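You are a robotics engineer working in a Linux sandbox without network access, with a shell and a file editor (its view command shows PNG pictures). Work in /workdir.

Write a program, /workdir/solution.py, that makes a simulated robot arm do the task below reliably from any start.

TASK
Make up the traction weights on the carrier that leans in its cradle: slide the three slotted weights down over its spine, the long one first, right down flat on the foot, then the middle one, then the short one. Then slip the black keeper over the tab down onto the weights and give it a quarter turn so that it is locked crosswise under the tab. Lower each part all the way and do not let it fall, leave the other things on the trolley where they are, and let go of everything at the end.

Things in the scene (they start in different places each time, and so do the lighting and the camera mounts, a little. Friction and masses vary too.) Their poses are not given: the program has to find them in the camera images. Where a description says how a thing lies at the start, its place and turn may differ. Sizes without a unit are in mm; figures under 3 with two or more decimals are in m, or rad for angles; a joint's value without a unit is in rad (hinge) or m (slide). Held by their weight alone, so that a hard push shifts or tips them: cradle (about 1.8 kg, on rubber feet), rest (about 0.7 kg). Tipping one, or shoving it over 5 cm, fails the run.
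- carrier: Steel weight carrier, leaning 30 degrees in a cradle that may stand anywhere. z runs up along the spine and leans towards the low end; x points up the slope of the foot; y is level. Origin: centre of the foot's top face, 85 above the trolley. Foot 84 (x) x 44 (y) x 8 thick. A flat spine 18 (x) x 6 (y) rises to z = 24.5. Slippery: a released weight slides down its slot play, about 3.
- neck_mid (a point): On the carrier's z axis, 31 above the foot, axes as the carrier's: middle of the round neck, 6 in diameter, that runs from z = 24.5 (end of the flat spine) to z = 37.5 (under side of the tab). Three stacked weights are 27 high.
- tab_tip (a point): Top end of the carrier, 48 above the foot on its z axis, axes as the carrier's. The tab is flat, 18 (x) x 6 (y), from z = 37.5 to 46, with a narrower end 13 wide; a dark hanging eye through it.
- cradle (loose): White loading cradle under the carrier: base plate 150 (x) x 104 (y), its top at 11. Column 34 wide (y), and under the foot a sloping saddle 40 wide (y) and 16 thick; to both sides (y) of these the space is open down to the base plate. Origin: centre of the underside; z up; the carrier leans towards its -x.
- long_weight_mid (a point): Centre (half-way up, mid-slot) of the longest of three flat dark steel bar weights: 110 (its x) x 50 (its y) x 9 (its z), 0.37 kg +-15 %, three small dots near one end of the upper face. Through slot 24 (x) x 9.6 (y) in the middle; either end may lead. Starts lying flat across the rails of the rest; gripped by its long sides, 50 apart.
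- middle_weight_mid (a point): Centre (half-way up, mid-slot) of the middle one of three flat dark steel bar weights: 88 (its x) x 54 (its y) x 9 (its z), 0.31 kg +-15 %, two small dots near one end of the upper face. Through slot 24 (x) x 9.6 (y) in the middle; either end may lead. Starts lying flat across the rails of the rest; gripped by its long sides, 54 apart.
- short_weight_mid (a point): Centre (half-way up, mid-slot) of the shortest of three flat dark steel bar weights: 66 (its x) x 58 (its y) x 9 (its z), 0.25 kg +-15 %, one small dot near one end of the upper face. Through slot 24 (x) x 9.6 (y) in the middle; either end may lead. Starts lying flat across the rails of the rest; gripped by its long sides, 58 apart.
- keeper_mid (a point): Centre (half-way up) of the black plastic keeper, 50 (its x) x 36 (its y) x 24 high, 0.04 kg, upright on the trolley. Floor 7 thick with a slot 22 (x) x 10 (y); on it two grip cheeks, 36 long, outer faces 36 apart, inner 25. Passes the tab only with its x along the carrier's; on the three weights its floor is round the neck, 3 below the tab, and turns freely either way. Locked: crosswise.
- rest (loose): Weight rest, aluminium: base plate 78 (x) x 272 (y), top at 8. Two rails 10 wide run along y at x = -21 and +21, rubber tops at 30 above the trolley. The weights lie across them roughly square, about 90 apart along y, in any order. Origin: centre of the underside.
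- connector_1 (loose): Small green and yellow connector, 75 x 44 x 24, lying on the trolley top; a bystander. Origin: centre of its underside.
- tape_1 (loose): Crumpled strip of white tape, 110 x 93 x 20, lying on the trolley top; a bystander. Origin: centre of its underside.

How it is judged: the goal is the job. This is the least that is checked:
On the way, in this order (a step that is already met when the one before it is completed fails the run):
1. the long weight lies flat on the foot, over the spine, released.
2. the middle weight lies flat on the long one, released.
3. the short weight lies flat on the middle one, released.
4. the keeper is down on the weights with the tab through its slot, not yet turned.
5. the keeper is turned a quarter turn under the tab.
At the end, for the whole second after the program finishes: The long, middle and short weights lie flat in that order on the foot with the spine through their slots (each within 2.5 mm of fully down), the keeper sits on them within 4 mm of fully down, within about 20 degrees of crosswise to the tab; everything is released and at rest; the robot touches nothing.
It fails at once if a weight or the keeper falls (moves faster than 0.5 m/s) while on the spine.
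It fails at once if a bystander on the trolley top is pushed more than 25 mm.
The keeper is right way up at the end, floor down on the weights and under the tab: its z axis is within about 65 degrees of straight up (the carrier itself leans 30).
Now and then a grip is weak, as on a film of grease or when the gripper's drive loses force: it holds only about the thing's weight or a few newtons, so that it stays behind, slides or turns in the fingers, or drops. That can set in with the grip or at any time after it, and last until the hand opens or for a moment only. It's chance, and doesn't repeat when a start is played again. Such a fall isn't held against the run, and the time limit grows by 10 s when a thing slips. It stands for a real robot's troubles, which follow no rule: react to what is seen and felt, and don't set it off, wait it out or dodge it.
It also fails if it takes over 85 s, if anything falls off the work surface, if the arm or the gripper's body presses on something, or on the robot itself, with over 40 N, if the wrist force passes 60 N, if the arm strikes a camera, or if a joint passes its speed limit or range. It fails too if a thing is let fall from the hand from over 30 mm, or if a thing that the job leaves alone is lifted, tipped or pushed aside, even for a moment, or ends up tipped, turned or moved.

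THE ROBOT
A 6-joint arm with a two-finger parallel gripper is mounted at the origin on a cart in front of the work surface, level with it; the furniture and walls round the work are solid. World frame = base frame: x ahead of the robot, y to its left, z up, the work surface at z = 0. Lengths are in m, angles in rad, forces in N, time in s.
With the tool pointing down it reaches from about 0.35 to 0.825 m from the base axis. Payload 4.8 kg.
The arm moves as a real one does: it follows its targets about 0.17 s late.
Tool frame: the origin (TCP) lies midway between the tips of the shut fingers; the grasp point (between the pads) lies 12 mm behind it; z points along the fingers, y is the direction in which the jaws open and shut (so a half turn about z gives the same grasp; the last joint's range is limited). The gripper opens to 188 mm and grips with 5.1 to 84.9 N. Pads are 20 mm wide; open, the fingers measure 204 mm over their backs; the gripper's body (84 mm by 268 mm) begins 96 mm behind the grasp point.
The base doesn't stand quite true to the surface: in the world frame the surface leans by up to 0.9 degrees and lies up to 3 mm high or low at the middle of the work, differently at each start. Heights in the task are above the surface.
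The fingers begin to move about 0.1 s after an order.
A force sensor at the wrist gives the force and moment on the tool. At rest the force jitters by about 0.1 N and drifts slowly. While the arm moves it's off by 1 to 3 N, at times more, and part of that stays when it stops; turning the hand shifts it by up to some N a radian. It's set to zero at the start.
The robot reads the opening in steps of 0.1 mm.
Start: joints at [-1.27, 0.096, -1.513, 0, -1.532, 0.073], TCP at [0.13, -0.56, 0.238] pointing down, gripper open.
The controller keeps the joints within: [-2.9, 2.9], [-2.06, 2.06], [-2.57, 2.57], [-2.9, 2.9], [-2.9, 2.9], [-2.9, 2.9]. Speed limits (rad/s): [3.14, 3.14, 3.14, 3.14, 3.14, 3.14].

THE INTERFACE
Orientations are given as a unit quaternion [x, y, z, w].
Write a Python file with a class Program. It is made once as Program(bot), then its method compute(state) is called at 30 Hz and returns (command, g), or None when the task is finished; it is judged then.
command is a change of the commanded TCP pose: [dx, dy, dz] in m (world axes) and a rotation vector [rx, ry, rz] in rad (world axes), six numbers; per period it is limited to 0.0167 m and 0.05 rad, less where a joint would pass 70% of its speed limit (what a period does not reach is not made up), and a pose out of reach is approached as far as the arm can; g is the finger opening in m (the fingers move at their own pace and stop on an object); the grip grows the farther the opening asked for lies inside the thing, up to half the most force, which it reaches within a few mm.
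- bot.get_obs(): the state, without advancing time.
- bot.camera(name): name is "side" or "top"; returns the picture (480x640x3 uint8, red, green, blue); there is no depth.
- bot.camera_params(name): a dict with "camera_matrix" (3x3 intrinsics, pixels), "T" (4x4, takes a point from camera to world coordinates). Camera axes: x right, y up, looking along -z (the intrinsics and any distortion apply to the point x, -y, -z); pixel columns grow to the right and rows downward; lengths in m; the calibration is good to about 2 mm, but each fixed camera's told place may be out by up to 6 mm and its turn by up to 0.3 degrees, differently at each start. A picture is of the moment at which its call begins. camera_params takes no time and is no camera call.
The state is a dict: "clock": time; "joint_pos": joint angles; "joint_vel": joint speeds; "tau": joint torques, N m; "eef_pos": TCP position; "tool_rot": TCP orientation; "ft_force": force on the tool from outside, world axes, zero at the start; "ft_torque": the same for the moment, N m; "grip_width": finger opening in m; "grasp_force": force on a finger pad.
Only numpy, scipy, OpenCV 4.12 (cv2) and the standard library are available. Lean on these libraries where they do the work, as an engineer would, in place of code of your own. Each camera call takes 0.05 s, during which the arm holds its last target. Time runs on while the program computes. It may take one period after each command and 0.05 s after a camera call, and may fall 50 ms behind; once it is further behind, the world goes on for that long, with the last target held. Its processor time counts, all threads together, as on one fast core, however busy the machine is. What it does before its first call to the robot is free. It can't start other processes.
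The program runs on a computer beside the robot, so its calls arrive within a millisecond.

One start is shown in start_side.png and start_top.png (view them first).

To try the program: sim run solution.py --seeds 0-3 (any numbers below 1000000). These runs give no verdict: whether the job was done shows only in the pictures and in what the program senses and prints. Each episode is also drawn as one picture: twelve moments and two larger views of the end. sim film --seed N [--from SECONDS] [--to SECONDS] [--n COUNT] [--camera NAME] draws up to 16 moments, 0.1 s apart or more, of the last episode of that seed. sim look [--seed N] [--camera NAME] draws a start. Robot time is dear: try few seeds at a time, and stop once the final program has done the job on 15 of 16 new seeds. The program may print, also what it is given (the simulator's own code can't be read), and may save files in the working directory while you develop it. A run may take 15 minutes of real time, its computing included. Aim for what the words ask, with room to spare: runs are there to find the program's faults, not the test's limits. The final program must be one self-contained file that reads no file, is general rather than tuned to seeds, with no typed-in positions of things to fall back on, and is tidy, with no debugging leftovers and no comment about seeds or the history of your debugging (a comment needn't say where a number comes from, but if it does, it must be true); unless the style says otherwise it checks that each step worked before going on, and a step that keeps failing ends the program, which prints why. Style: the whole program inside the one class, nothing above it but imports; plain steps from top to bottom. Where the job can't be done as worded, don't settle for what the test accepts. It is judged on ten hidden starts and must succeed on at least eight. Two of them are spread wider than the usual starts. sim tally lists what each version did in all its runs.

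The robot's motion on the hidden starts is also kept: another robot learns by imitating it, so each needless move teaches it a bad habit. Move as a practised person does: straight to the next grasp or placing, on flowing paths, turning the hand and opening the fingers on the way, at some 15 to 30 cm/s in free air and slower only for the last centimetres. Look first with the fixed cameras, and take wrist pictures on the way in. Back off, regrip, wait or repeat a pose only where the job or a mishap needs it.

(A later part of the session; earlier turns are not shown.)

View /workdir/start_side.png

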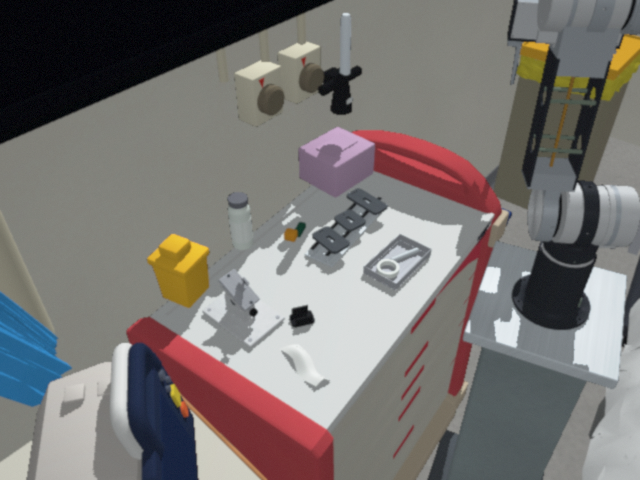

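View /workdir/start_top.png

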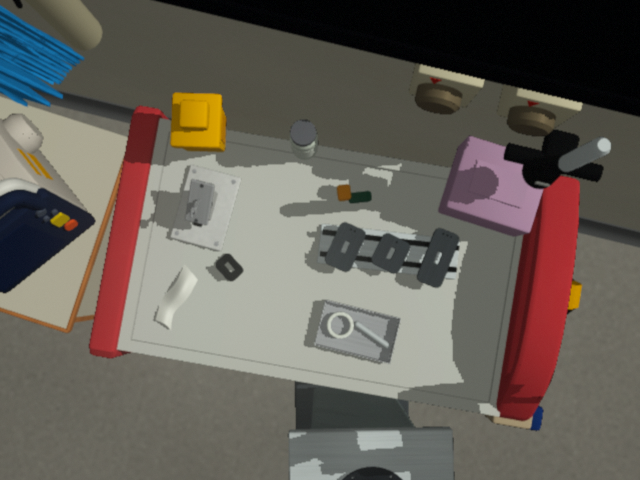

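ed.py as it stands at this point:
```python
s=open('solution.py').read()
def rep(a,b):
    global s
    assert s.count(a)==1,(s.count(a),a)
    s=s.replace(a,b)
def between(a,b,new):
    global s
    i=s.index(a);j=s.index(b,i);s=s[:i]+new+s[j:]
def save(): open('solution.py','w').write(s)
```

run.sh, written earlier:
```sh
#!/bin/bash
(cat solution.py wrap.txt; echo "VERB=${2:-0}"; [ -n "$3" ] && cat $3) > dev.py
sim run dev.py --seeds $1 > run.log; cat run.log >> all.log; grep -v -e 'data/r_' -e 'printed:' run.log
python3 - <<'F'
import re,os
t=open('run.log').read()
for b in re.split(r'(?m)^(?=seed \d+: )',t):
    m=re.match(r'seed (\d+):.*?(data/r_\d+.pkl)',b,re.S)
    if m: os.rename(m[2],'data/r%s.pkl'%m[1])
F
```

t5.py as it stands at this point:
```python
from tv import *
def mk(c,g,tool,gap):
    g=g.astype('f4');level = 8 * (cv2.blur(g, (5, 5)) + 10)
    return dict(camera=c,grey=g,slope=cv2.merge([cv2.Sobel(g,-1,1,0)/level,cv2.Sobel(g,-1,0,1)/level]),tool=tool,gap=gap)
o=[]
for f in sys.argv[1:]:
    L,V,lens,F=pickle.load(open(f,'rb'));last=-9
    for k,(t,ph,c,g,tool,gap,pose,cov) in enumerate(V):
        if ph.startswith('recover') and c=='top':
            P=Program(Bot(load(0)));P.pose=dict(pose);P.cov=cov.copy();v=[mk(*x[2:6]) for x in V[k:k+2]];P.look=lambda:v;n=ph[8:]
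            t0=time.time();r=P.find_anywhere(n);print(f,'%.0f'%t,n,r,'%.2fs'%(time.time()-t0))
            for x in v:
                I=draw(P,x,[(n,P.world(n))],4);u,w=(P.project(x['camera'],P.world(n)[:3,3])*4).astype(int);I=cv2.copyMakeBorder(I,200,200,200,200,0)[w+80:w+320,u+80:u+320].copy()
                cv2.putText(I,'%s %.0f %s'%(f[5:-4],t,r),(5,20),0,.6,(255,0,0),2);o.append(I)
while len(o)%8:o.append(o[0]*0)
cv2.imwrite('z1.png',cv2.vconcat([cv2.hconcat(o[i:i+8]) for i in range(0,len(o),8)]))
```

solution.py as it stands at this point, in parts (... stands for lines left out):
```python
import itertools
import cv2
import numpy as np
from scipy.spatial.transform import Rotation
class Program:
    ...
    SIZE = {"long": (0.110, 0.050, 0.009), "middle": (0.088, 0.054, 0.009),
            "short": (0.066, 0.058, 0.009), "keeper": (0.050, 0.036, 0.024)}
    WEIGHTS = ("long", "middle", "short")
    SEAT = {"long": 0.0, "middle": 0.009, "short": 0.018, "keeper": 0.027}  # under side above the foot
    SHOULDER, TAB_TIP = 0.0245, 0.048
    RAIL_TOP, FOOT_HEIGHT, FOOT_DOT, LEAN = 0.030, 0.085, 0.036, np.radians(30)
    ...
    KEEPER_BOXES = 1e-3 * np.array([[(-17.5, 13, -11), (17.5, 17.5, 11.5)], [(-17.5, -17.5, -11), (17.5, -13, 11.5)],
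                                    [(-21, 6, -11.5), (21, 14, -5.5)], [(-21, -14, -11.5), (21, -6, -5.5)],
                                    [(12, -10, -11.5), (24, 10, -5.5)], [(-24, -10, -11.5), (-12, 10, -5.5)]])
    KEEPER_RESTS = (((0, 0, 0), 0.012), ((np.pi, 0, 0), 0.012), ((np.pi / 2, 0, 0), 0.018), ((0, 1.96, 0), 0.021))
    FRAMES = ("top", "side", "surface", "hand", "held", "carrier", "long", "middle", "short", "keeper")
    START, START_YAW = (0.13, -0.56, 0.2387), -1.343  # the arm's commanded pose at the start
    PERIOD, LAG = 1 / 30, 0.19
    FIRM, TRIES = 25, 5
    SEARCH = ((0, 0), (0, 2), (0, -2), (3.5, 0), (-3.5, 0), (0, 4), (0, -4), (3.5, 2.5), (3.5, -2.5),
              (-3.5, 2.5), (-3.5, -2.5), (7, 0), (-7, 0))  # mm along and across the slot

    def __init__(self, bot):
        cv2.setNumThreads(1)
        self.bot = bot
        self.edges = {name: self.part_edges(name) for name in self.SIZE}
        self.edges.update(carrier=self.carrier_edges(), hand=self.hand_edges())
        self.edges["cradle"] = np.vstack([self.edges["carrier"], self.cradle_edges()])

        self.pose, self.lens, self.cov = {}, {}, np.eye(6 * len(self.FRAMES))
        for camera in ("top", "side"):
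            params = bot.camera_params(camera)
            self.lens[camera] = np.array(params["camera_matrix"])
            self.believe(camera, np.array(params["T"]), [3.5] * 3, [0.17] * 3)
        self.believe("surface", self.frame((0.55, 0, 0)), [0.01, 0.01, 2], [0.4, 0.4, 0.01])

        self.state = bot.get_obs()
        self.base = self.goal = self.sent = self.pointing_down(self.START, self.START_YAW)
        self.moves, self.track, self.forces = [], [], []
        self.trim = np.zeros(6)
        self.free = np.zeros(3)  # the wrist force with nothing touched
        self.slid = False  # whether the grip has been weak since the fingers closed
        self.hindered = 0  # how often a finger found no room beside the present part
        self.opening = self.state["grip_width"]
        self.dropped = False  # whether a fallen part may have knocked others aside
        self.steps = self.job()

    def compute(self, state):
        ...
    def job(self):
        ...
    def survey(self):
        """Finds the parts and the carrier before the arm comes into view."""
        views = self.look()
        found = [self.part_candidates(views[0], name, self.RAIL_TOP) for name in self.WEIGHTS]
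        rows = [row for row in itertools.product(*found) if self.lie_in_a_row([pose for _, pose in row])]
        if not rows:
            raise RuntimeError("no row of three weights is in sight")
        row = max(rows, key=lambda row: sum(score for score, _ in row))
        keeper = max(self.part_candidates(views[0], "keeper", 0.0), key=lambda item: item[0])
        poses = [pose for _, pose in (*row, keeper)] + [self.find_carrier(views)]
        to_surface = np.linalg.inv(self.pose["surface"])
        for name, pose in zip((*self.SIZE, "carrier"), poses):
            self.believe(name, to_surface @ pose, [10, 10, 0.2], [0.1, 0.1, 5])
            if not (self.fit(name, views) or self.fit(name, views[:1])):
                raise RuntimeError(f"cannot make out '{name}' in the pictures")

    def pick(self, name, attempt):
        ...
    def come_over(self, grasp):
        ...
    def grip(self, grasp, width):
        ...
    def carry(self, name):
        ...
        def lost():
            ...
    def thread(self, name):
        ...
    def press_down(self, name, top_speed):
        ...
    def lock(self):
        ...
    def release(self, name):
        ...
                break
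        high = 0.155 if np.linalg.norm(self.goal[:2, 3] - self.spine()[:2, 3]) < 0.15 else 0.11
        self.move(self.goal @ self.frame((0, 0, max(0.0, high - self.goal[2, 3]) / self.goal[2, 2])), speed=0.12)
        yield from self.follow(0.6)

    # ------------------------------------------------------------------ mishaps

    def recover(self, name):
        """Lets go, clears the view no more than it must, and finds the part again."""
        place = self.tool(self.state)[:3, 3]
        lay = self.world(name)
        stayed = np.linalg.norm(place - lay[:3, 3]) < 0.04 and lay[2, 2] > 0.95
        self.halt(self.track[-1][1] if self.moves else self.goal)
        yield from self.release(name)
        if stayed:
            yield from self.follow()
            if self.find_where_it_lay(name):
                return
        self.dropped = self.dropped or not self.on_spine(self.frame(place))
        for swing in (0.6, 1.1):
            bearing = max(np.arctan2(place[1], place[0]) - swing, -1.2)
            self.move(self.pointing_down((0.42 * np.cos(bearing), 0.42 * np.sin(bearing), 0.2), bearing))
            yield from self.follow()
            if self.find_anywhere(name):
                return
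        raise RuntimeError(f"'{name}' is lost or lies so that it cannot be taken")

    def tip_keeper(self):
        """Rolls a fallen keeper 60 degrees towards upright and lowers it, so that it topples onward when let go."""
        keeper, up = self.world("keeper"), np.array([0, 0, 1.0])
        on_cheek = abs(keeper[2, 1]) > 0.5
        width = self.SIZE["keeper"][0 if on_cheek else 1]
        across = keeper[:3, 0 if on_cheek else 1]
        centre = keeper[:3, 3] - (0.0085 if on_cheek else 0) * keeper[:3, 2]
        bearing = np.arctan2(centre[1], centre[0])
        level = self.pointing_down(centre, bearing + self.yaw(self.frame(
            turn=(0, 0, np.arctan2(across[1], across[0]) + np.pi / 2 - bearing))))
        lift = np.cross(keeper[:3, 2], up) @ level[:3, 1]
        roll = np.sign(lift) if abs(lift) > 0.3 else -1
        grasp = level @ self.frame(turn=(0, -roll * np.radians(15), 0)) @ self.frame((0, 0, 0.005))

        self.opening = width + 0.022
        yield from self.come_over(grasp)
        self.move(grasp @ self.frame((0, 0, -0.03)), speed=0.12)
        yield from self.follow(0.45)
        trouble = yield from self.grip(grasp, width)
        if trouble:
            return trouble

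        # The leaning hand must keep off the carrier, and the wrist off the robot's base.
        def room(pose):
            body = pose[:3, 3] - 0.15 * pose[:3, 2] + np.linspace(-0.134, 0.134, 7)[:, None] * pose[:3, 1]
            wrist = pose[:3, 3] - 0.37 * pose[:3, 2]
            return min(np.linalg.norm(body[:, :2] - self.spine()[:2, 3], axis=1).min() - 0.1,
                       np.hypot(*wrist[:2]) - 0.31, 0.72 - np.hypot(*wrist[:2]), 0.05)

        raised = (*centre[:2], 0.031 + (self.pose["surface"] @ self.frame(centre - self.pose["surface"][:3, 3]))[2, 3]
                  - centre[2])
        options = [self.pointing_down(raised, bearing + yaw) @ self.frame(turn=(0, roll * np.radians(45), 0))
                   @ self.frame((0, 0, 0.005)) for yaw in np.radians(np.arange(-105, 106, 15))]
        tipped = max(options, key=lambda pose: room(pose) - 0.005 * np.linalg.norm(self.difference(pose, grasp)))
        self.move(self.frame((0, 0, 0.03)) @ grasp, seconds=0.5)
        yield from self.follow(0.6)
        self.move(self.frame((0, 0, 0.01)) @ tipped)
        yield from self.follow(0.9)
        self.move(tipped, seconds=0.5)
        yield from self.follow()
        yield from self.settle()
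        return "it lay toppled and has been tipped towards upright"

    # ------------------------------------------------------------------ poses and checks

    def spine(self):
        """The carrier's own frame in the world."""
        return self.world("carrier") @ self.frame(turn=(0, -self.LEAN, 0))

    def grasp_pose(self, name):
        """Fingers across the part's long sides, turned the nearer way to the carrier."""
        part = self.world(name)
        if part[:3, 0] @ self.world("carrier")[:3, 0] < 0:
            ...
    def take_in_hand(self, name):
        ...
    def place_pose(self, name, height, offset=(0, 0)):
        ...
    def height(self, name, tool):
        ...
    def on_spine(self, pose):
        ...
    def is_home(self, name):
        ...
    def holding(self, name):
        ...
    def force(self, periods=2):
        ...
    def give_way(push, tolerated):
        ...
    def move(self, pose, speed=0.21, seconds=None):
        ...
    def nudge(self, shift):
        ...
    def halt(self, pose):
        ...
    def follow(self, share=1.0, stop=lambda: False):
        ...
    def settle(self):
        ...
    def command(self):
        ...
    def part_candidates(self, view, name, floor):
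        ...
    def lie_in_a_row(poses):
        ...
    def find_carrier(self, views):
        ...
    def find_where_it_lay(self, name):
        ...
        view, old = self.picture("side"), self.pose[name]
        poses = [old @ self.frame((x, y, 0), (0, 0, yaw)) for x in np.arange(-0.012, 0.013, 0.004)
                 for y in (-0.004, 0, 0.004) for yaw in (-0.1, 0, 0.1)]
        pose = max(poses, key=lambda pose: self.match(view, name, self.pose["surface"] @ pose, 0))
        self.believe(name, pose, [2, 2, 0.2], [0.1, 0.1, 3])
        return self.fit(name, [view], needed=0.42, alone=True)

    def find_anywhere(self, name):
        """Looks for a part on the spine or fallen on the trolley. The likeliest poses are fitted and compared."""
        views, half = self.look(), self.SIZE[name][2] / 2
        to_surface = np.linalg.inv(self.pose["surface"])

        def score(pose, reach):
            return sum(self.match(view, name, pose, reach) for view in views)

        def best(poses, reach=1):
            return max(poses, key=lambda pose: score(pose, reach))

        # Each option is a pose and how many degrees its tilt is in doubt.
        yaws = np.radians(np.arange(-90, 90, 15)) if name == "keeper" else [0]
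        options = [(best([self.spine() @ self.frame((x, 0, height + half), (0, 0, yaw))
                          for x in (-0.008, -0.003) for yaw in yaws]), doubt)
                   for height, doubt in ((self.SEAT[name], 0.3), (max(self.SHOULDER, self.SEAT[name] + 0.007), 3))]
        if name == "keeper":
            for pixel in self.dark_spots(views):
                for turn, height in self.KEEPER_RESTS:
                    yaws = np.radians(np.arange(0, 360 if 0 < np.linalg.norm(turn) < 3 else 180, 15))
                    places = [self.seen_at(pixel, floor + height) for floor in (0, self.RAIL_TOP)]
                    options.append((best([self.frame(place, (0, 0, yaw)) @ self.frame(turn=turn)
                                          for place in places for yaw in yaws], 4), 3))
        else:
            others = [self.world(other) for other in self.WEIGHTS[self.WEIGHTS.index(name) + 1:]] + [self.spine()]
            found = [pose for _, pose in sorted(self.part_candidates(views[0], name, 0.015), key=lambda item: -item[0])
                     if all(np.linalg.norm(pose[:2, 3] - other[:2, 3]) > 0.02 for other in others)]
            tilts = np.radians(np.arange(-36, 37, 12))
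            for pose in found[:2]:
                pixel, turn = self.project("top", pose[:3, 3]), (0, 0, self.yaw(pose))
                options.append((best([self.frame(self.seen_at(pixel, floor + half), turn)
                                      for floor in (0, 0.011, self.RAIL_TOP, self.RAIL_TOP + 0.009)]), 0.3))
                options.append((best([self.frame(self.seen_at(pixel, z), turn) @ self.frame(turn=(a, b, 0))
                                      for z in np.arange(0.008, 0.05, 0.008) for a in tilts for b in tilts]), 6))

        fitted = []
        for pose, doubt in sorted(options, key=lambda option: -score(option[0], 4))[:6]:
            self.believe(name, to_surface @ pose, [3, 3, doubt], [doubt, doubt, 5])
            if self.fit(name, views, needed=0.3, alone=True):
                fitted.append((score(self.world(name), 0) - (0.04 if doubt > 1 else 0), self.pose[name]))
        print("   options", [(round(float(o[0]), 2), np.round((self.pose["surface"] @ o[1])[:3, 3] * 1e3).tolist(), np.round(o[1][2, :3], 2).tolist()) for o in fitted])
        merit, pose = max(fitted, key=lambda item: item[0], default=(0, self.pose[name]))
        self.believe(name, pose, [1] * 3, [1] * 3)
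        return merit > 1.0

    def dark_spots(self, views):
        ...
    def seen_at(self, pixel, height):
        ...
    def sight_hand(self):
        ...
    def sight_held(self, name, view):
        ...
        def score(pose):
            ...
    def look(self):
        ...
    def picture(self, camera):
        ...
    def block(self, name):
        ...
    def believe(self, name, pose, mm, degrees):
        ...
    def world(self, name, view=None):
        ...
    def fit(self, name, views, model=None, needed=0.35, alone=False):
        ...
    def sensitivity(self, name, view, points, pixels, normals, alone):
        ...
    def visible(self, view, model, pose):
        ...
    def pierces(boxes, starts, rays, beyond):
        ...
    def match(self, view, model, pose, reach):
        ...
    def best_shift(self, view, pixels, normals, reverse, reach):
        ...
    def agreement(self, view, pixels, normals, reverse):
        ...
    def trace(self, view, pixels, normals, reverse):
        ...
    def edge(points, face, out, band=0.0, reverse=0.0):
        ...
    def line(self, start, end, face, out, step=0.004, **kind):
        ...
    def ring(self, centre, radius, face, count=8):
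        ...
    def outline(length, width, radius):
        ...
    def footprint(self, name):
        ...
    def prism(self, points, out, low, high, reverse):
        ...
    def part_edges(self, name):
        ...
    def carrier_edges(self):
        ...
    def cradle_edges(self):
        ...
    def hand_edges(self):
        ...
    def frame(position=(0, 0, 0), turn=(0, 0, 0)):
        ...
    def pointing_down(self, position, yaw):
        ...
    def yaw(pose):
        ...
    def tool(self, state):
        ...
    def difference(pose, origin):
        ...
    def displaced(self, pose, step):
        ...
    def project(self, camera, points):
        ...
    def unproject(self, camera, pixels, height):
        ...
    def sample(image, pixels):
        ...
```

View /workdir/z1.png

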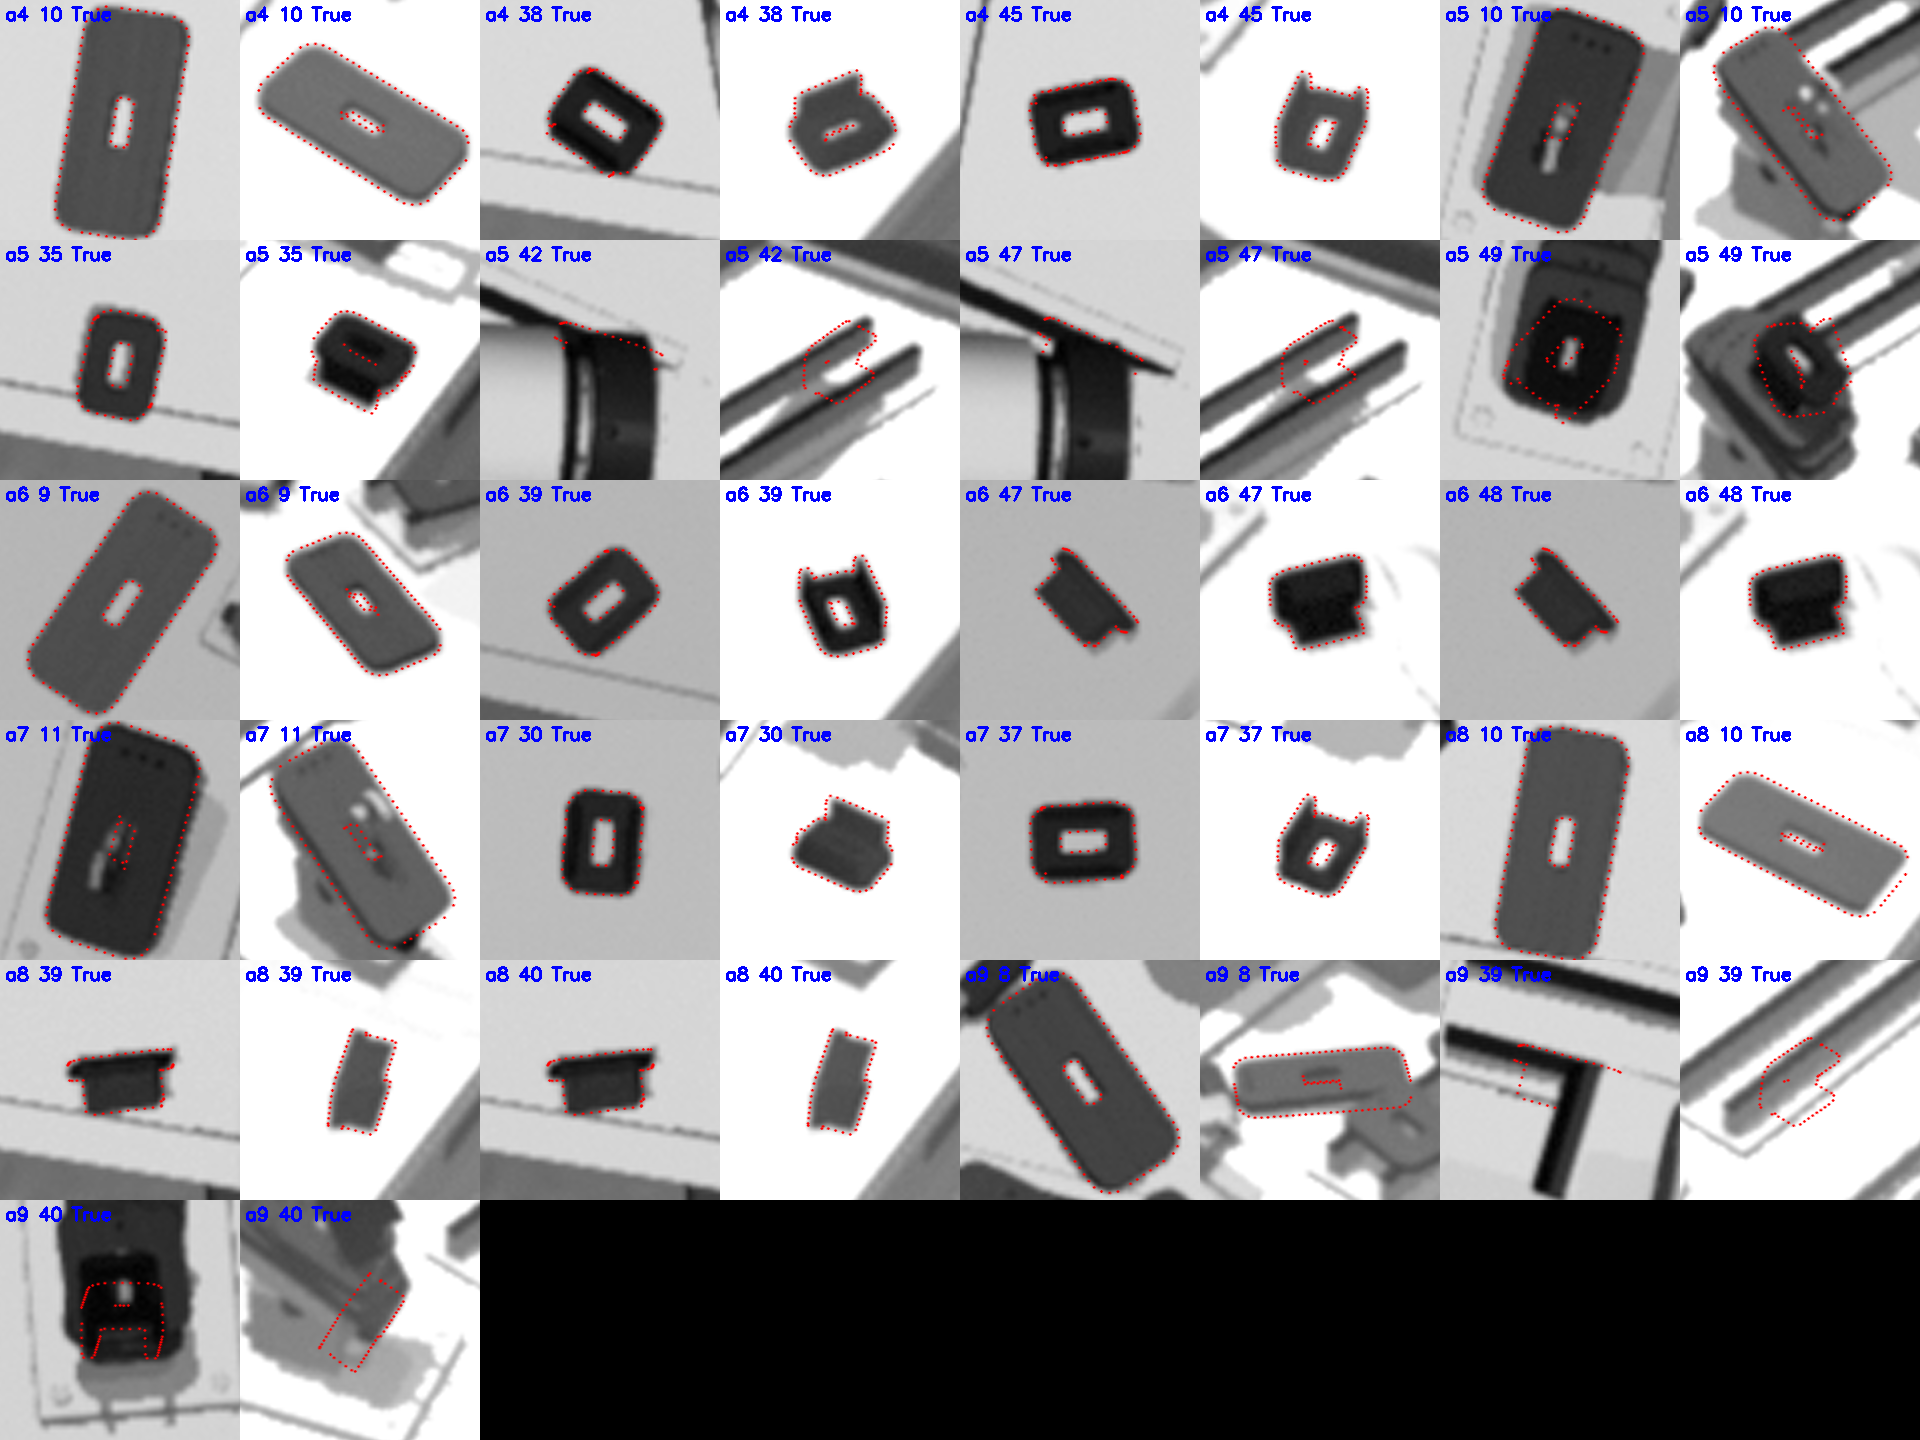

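```bash
cd /workdir; python3 - <<'E'
from ed import *
between('    def recover(','    # ------------------------------------------------------------------ poses and','''    def recover(self, name):
        """Lets go, clears the view no more than it must, and finds the part again."""
        tool, lay = self.tool(self.state), self.world(name)
        place, at_spine = tool[:3, 3], self.on_spine(tool)
        stayed = np.linalg.norm(place - lay[:3, 3]) < 0.04 and lay[2, 2] > 0.95
        self.halt(self.track[-1][1] if self.moves else self.goal)
        yield from self.release(name)
        if stayed:
            yield from self.follow()
            if self.find_where_it_lay(name):
                return
        for swing, needed in ((0.6, 1.45), (1.1, 1.25)):
            bearing = max(np.arctan2(place[1], place[0]) - swing, -1.2)
            self.move(self.pointing_down((0.42 * np.cos(bearing), 0.42 * np.sin(bearing), 0.2), bearing))
            yield from self.follow()
            if self.find_anywhere(name, 0.3 if at_spine else 0.1) > needed:
                self.dropped = self.dropped or not self.on_spine(self.world(name))
                return
        raise RuntimeError(f"'{name}' is lost or lies so that it cannot be taken")

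    def tip_keeper(self):
        """Rolls a toppled keeper 60 degrees towards upright and lowers it where it first stood.

        Let go there, it settles on the next face: from a cheek or an end on its floor, from upside down on an end.
        """
        keeper = self.world("keeper")
        on_cheek = abs(keeper[2, 1]) > 0.5
        width = self.SIZE["keeper"][0 if on_cheek else 1]
        across = keeper[:3, 0 if on_cheek else 1]
        pivot = keeper[:3, 3] - (0.0085 if on_cheek else 0) * keeper[:3, 2]
        bearing = np.arctan2(pivot[1], pivot[0])
        level = self.pointing_down(pivot, bearing + (np.arctan2(across[1], across[0]) - bearing) % np.pi - np.pi / 2)
        righting = np.cross(keeper[:3, 2], (0, 0, 1)) @ level[:3, 1]
        roll = np.sign(righting) if abs(righting) > 0.3 else -1

        def rolled(pose, degrees):
            return pose @ self.frame(turn=(0, roll * np.radians(degrees), 0)) @ self.frame((0, 0, 0.005))

        def room(pose):
            """How far the leaning hand keeps off the carrier, and the wrist within easy reach."""
            body = pose[:3, 3] - 0.15 * pose[:3, 2] + np.linspace(-0.134, 0.134, 7)[:, None] * pose[:3, 1]
            reach = np.hypot(*(pose[:2, 3] - 0.37 * pose[:2, 2]))
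            return min(np.linalg.norm(body[:, :2] - self.spine()[:2, 3], axis=1).min() - 0.1,
                       reach - 0.31, 0.75 - reach, 0.04)

        grasp = rolled(level, -15)
        self.opening = width + 0.022
        yield from self.come_over(grasp)
        self.move(grasp @ self.frame((0, 0, -0.03)), speed=0.12)
        yield from self.follow(0.45)
        trouble = yield from self.grip(grasp, width)
        if trouble:
            return trouble

        spot = (self.pose["surface"] @ self.keeper_start)[:3, 3] + (0, 0, 0.005 if on_cheek else 0.019)
        tipped = max((rolled(self.pointing_down(spot, np.arctan2(spot[1], spot[0]) + yaw), 45)
                      for yaw in np.radians(np.arange(-90, 91, 15))),
                     key=lambda pose: room(pose) - 0.005 * np.linalg.norm(self.difference(pose, grasp)))
        lift = self.frame((0, 0, 0.02 if np.linalg.norm(spot - pivot) < 0.05 else 0.12))
        for pose in (lift @ grasp, lift @ tipped):
            self.move(pose)
            yield from self.follow(0.75)
        self.move(tipped, speed=0.12)
        yield from self.follow()
        yield from self.settle()
        return "it had toppled and was tipped towards upright"

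''')
rep('''                raise RuntimeError(f"cannot make out '{name}' in the pictures")
''','''                raise RuntimeError(f"cannot make out '{name}' in the pictures")
        self.keeper_start = self.pose["keeper"]
''')
rep("        self.steps = self.job()","        self.keeper_start = None\n        self.steps = self.job()")
rep('''    def find_anywhere(self, name):
        """Looks for a part on the spine or fallen on the trolley. The likeliest poses are fitted and compared."""
''','''    def find_anywhere(self, name, spine_bonus):
        """Looks for a part on the spine or fallen on the trolley. Returns the merit of the best pose found.

        Poses on the spine get a bonus, as a part shows fewer edges against the dark stack.
        """
''')
rep('''            return sum(self.match(view, name, pose, reach) for view in views)
''','''            return sum(self.match(view, name, pose, reach) for view in views) + spine_bonus * self.on_spine(pose)
''')
rep('''            if self.fit(name, views, needed=0.3, alone=True):''','''            if self.fit(name, views, needed=0.2, alone=True):''')
rep("        return merit > 1.0\n","        return merit\n")
rep("FIRM, TRIES = 25, 5","FIRM, TRIES = 25, 6")
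save()
E
sed -i "s/'set_down','check'/'tip_keeper'/" wrap.txt; sed -i 's/P.find_anywhere(n)/round(P.find_anywhere(n,.2),2)/' t5.py
(cat drop.txt; echo "SALT=1;WHEN=(.9,2.3);PARTS=('keeper',)") > d1.txt; (cat drop.txt; echo "SALT=2;WHEN=(2.7,4);PARTS=('middle','short','keeper')") > d2.txt; ./run.sh 10-15 0 d1.txt | cut -c1-260
```

```text
seed 10: stopped at 43.12 s: the force at the wrist passed 60 N (43.12 s, 1.63 s of it while the program computed)
  peaks (forces smoothed over 0.04 s; joint_speed as a share of its limit): {'wrist_N': 60.02, 'joint_speed': 0.7}
    9.97 press_down long -> 0.2 xy [0.1 0.1] F [-2.5 -0.9  2.5]
    18.98 press_down middle -> -0.0 xy [0.3 0. ] F [-2.4 -1.4  4.1]
    26.84 press_down short -> 0.0 xy [ 0.1 -0.1] F [-2.  -0.9  2.5]
    31.56    DROP carry keeper [520. 310. 161.]
    31.74    WEAK thread keeper f 0.0 [522. 317. 161.]
    31.94 press_down keeper -> None xy [-2.  -1.2] F [ 0.4 -0.3 -0. ]
    31.94 thread keeper -> it slipped from the fingers w 30.2 f 0.0
    keeper: it slipped from the fingers
       options [(1.6, [389.0, 416.0, 15.0], [-0.01, 0.01, -1.0]), (1.36, [389.0, 417.0, 18.0], [-0.01, 0.07, 1.0]), (1.6, [389.0, 417.0, 15.0], [0.0, 0.01, -1.0]), (1.14, [393.0, 410.0, 16.0], [-0.04, 1.0, 0.02]), (1.07, [442.0, -75.0, 50.0], [-0.92, 0.06, -0.
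    37.52 tip_keeper  -> a finger landed on something w 57.9 f 7.6
    keeper: a finger landed on something
    39.86   fit keeper top False ([0.48, 0.18], 17.5) 
       options [(1.6, [389.0, 417.0, 15.0], [-0.01, 0.01, -1.0]), (1.35, [389.0, 418.0, 18.0], [-0.01, 0.07, 1.0]), (1.6, [389.0, 417.0, 15.0], [0.0, 0.01, -1.0]), (1.14, [393.0, 409.0, 16.0], [-0.04, 1.0, 0.02]), (1.34, [388.0, 418.0, 17.0], [-0.03, -0.07, 1.
    42.83 tip_keeper  -> a finger landed on something w 58.0 f 5.3
    keeper: a finger landed on something
seed 11: ran (62.98 s, 1.98 s of it while the program computed)
  peaks (forces smoothed over 0.04 s; joint_speed as a share of its limit): {'wrist_N': 9.78, 'joint_speed': 0.62}
    10.05 press_down long -> 0.3 xy [0.2 0.1] F [-1.6 -0.9  1.8]
    18.68 press_down middle -> -0.5 xy [0.1 0.4] F [-1.9 -0.8  3. ]
    26.35 press_down short -> -1.0 xy [0.1 0.3] F [-1.7 -1.1  3.4]
    30.98    WEAK carry keeper f 18.0 [488. 233. 156.]
    31.98    DROP thread keeper [546. 293. 156.]
    32.35 press_down keeper -> None xy [1.2 2. ] F [-0.  -0.5  0.7]
    32.35 thread keeper -> it slipped from the fingers w 30.2 f 0.0
    keeper: it slipped from the fingers
    34.62   fit keeper top False ([0.25, 0.18], 8.0) 
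       options [(1.72, [481.0, 332.0, 9.0], [-0.02, -0.04, -1.0]), (1.52, [482.0, 332.0, 10.0], [0.09, 0.08, 0.99]), (1.32, [390.0, -123.0, 56.0], [-0.92, 0.14, -0.36]), (0.8, [385.0, -127.0, 54.0], [0.05, 1.0, 0.04]), (1.29, [481.0, 329.0, 8.0], [-0.05, 1.0, 
    41.28 tip_keeper  -> it had toppled and was tipped towards upright w 35.8 f 42.4
    keeper: it had toppled and was tipped towards upright
       options [(1.69, [466.0, 207.0, 18.0], [-0.93, -0.03, -0.38]), (1.3, [467.0, 199.0, 12.0], [-0.09, 1.0, 0.02]), (1.23, [466.0, 208.0, 13.0], [-0.01, 0.04, -1.0]), (1.26, [594.0, 32.0, 6.0], [0.05, 0.99, -0.13]), (1.06, [468.0, 203.0, 22.0], [-0.06, -0.02
    49.03 tip_keeper  -> it had toppled and was tipped towards upright w 35.9 f 42.4
    keeper: it had toppled and was tipped towards upright
       options [(1.71, [471.0, 202.0, 9.0], [0.01, -0.02, 1.0]), (1.52, [471.0, 202.0, -6.0], [0.01, 0.03, -1.0]), (1.3, [469.0, 205.0, 15.0], [-0.92, 0.04, -0.39]), (1.09, [466.0, 209.0, 14.0], [0.04, 1.0, 0.04]), (1.26, [593.0, 32.0, 7.0], [0.05, 0.99, -0.13
    58.45 press_down keeper -> -0.1 xy [0.3 0.5] F [-0.9 -0.9  6.9]
seed 12: ran (44.92 s, 1.22 s of it while the program computed)
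  peaks (forces smoothed over 0.04 s; joint_speed as a share of its limit): {'wrist_N': 7.6, 'joint_speed': 0.6}
    9.91 press_down long -> 0.1 xy [0.  0.4] F [-2.9 -1.   0.7]
    17.54 press_down middle -> 0.5 xy [ 0.4 -0.4] F [-2.9 -0.7  0.6]
    25.57 press_down short -> 0.5 xy [-0.3  0.3] F [-2.6 -0.7  1.7]
    30.14    DROP carry keeper [378. 287. 156.]
    30.27    WEAK carry keeper f 0.0 [389. 284. 158.]
    30.51 carry keeper -> it slipped from the fingers w 30.2 f 0.0
    keeper: it slipped from the fingers
       options [(1.78, [362.0, 309.0, 9.0], [0.0, -0.0, 1.0]), (1.78, [362.0, 308.0, 9.0], [0.03, 0.0, 1.0]), (1.46, [362.0, 311.0, 12.0], [-0.9, -0.03, -0.43]), (1.47, [361.0, 307.0, 7.0], [0.03, -0.04, -1.0]), (1.45, [361.0, 308.0, 4.0], [0.05, -0.05, -1.0])
    40.38 press_down keeper -> -0.1 xy [0.  0.5] F [-1.5 -0.8  3.2]
seed 13: ran (52.13 s, 2.03 s of it while the program computed)
  peaks (forces smoothed over 0.04 s; joint_speed as a share of its limit): {'wrist_N': 9.96, 'joint_speed': 0.6}
    9.72 press_down long -> 3.2 xy [0.2 0.1] F [-3.  -0.4  1.4]
    9.72 thread long -> it came to rest at an unexpected height w 48.5 f 42.5
    long: it came to rest at an unexpected height
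    12.15   fit long top False ([0.63, 0.66], 69.4) 
       options [(1.88, [583.0, 269.0, 87.0], [0.5, -0.0, 0.87]), (1.32, [518.0, 13.0, 28.0], [-0.02, 0.16, 0.99]), (1.26, [517.0, 14.0, 34.0], [-0.0, -0.01, 1.0]), (1.32, [518.0, 16.0, 29.0], [-0.02, 0.16, 0.99]), (1.24, [518.0, 16.0, 34.0], [-0.0, -0.01, 1.0]
    16.79   fit held top False ([0.4], 0.1) [ 0.1  0.  -2.4 -0.   0.  -0. ]
    19.26 press_down middle -> 0.0 xy [0.1 0. ] F [-2.4 -0.8  1. ]
    25.66 press_down short -> 0.0 xy [0.1 0.1] F [-2.3 -0.8  0.8]
    30.19    DROP carry keeper [524. 270. 161.]
    30.31    WEAK carry keeper f 0.0 [538. 273. 161.]
    30.69 press_down keeper -> None xy [ 0.2 -0.6] F [-0.6  0.  -1.2]
    30.69 thread keeper -> it slipped from the fingers w 24.3 f 0.0
    keeper: it slipped from the fingers
       options [(1.76, [469.0, 288.0, 12.0], [0.01, -0.03, 1.0]), (1.76, [469.0, 287.0, 12.0], [0.05, -0.02, 1.0]), (1.34, [471.0, 291.0, 16.0], [-0.91, 0.01, -0.41]), (1.44, [469.0, 285.0, 10.0], [0.0, 0.02, -1.0]), (1.51, [470.0, 287.0, 2.0], [0.03, 0.02, -1
    36.75    WEAK carry keeper f 24.5 [469. 287.  11.]
    41.25 press_down keeper -> None xy [ 0.2 -0.2] F [-0.1 -0.3  0.3]
    41.25 thread keeper -> no seat was felt w 35.9 f 22.0
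    keeper: no seat was felt
    43.55   fit keeper top False ([0.51, 0.19], 2.0) 
    43.55   fit keeper top False ([0.31, 0.61], 4.3) 
       options [(1.86, [562.0, 274.0, 115.0], [0.5, 0.01, 0.87]), (1.83, [562.0, 274.0, 114.0], [0.51, -0.0, 0.86]), (0.42, [643.0, -438.0, 19.0], [-0.9, -0.13, -0.41]), (0.88, [646.0, -432.0, 8.0], [0.02, -0.0, -1.0])]
    47.60 press_down keeper -> -0.3 xy [-4.8 -0.6] F [-2.3  1.   5.5]
seed 14: ran (72.2 s, 3.47 s of it while the program computed)
  peaks (forces smoothed over 0.04 s; joint_speed as a share of its limit): {'wrist_N': 19.55, 'joint_speed': 0.7}
    9.88 press_down long -> -0.2 xy [0.5 0. ] F [-3.1  0.3  3.1]
    15.68   fit held top False ([0.43], 13.7) [-0.   0.  -2.4 -0.  -0.   0. ]
    16.71 press_down middle -> 38.1 xy [-0.2  0.6] F [-2.4  0.4  3.5]
    19.06 press_down middle -> 14.5 xy [-0.9 -0.2] F [-3.  -0.7  5.5]
    19.06 thread middle -> it came to rest at an unexpected height w 53.5 f 42.4
    middle: it came to rest at an unexpected height
    21.19   fit middle top False ([0.66, 0.35], 42.8) 
       options [(1.67, [555.0, 217.0, 89.0], [0.5, -0.01, 0.87]), (1.4, [463.0, -9.0, 8.0], [-0.63, 0.01, 0.77]), (1.2, [408.0, -205.0, 56.0], [0.17, 0.38, 0.91]), (1.16, [454.0, -4.0, 34.0], [-0.0, 0.0, 1.0]), (0.98, [403.0, -204.0, 43.0], [0.0, 0.0, 1.0])]
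    26.73 press_down short -> 26.9 xy [-0.3 -0.3] F [-2.6 -0.1  2.4]
    27.03   fit held top False ([0.32], 0.3) [ 3.4 -0.  -2.   0.  -0.2  0. ]
    28.45 press_down short -> 16.6 xy [-0.4  0.2] F [-1.6 -0.   2.7]
    28.45 thread short -> it came to rest at an unexpected height w 57.5 f 42.4
    short: it came to rest at an unexpected height
    30.58   fit short top False ([0.6], 0.2) 
    30.58   fit short top False ([0.43, 0.1], 2.0) 
    30.58   fit short top False ([0.47, 0.29], 34.1) 
       options [(1.4, [556.0, 218.0, 92.0], [0.5, -0.11, 0.86]), (1.11, [487.0, 25.0, 2.0], [-0.01, 0.46, 0.89]), (1.07, [477.0, 33.0, 34.0], [0.0, -0.0, 1.0])]
    32.08   fit short top False ([0.46, 0.09], 4.8) 
    32.08   fit short top False ([0.32, 0.16], 5.1) 
       options [(1.42, [557.0, 218.0, 91.0], [0.5, -0.08, 0.86]), (1.15, [352.0, -30.0, 9.0], [-0.26, -0.2, 0.94]), (1.13, [350.0, -28.0, 15.0], [0.0, 0.0, 1.0]), (0.75, [606.0, 235.0, -12.0], [-0.12, 0.14, 0.98])]
    36.44 press_down short -> None xy [-5.  -0.8] F [-1.1  1.1 -2.3]
    36.44 thread short -> no seat was felt w 57.3 f 42.0
    short: no seat was felt
    38.64   fit short top False ([0.32, 0.16], 5.1) 
       options [(1.48, [559.0, 215.0, 102.0], [0.5, 0.0, 0.87]), (1.51, [558.0, 215.0, 106.0], [0.48, 0.14, 0.86]), (0.99, [453.0, -8.0, 34.0], [0.0, 0.0, 1.0]), (1.08, [488.0, 26.0, 2.0], [0.02, 0.47, 0.88]), (0.92, [484.0, 29.0, 15.0], [0.0, 0.0, 1.0])]
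    42.55 pick short -> no firm grip w 46.1 f 3.0
    short: no firm grip
    44.72   fit short top False ([0.25, 0.38], 1.7) 
       options [(1.45, [559.0, 217.0, 102.0], [0.5, 0.0, 0.87]), (1.43, [558.0, 217.0, 101.0], [0.49, 0.01, 0.87]), (1.1, [451.0, -7.0, 43.0], [0.0, -0.0, 1.0]), (1.03, [488.0, 27.0, 3.0], [0.01, 0.46, 0.89]), (0.96, [480.0, 33.0, 15.0], [0.0, -0.0, 1.0])]
    50.09    DROP carry keeper [516. 203. 157.]
    50.23    WEAK carry keeper f 0.0 [523. 204. 158.]
    50.39   fit held top False ([0.22], 0.8) [-14.5   0.   -1.1  -0.   -7.9  -0. ]
    50.69 press_down keeper -> None xy [ 1.1 -0.7] F [-0.1  0.2  0.2]
    50.69 thread keeper -> it slipped from the fingers w 24.2 f 0.0
    keeper: it slipped from the fingers
    52.79   fit keeper top False ([0.18, 0.22], 5.0) 
    52.79   fit keeper top False ([0.31, 0.2], 9.4) 
    52.79   fit keeper top False ([0.3, 0.16], 18.1) 
       options [(1.71, [439.0, 134.0, 16.0], [0.03, 1.0, 0.02]), (1.26, [434.0, 135.0, 17.0], [-0.93, 0.01, -0.35]), (1.37, [477.0, -37.0, 11.0], [-0.04, 1.0, -0.03])]
    57.83 tip_keeper  -> it had toppled and was tipped towards upright w 49.5 f 42.4
    keeper: it had toppled and was tipped towards upright
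    60.79   fit keeper top False ([0.15, 0.55], 24.8) 
       options [(1.79, [424.0, 184.0, 10.0], [-0.01, 0.03, 1.0]), (1.55, [424.0, 183.0, 8.0], [0.01, -0.01, -1.0]), (1.79, [424.0, 183.0, 9.0], [0.02, 0.03, 1.0]), (1.39, [426.0, 185.0, 15.0], [-0.88, 0.0, -0.47]), (1.48, [423.0, 183.0, 10.0], [-0.02, -0.06, -
    67.67 press_down keeper -> -0.2 xy [-0.   0.1] F [-1.1 -0.2  4.8]
seed 15: ran (43.22 s, 1.22 s of it while the program computed)
  peaks (forces smoothed over 0.04 s; joint_speed as a share of its limit): {'wrist_N': 10.04, 'joint_speed': 0.51}
    9.94 press_down long -> -0.1 xy [0.1 0.1] F [-4.2 -0.7  2.5]
    17.38 press_down middle -> -0.2 xy [0.2 0.2] F [-3.5 -1.1  2.3]
    25.04 press_down short -> 0.5 xy [0.2 0.2] F [-3.  -0.7  2.8]
    29.04    DROP thread keeper [459. 232. 157.]
    29.18    WEAK thread keeper f 0.0 [464. 231. 158.]
    29.41 press_down keeper -> None xy [-2.   1.6] F [-1.2 -0.4 -0.8]
    29.41 thread keeper -> it slipped from the fingers w 30.2 f 0.0
    keeper: it slipped from the fingers
       options [(1.73, [373.0, 414.0, 12.0], [-0.0, -0.03, 1.0]), (1.46, [448.0, -131.0, 11.0], [0.03, 1.0, 0.01]), (1.54, [372.0, 414.0, 2.0], [-0.02, 0.05, -1.0]), (1.5, [373.0, 412.0, 11.0], [0.07, 1.0, 0.04]), (1.3, [646.0, -426.0, 4.0], [-0.02, -0.01, -1.
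    36.75   fit held top False ([0.38], 1.6) [-0.4  0.  -0.9 -0.  -0.   0. ]
    38.68 press_down keeper -> -0.4 xy [-0.1  0.4] F [-1.  -1.2  3.3]
seed 10 drawn, picture: /workdir/pics/film_45_10.png
seed 11 drawn, picture: /workdir/pics/film_45_11.png
seed 12 drawn, picture: /workdir/pics/film_45_12.png
seed 13 drawn, picture: /workdir/pics/film_45_13.png
seed 14 drawn, picture: /workdir/pics/film_45_14.png
seed 15 drawn, picture: /workdir/pics/film_45_15.png
6 run
```

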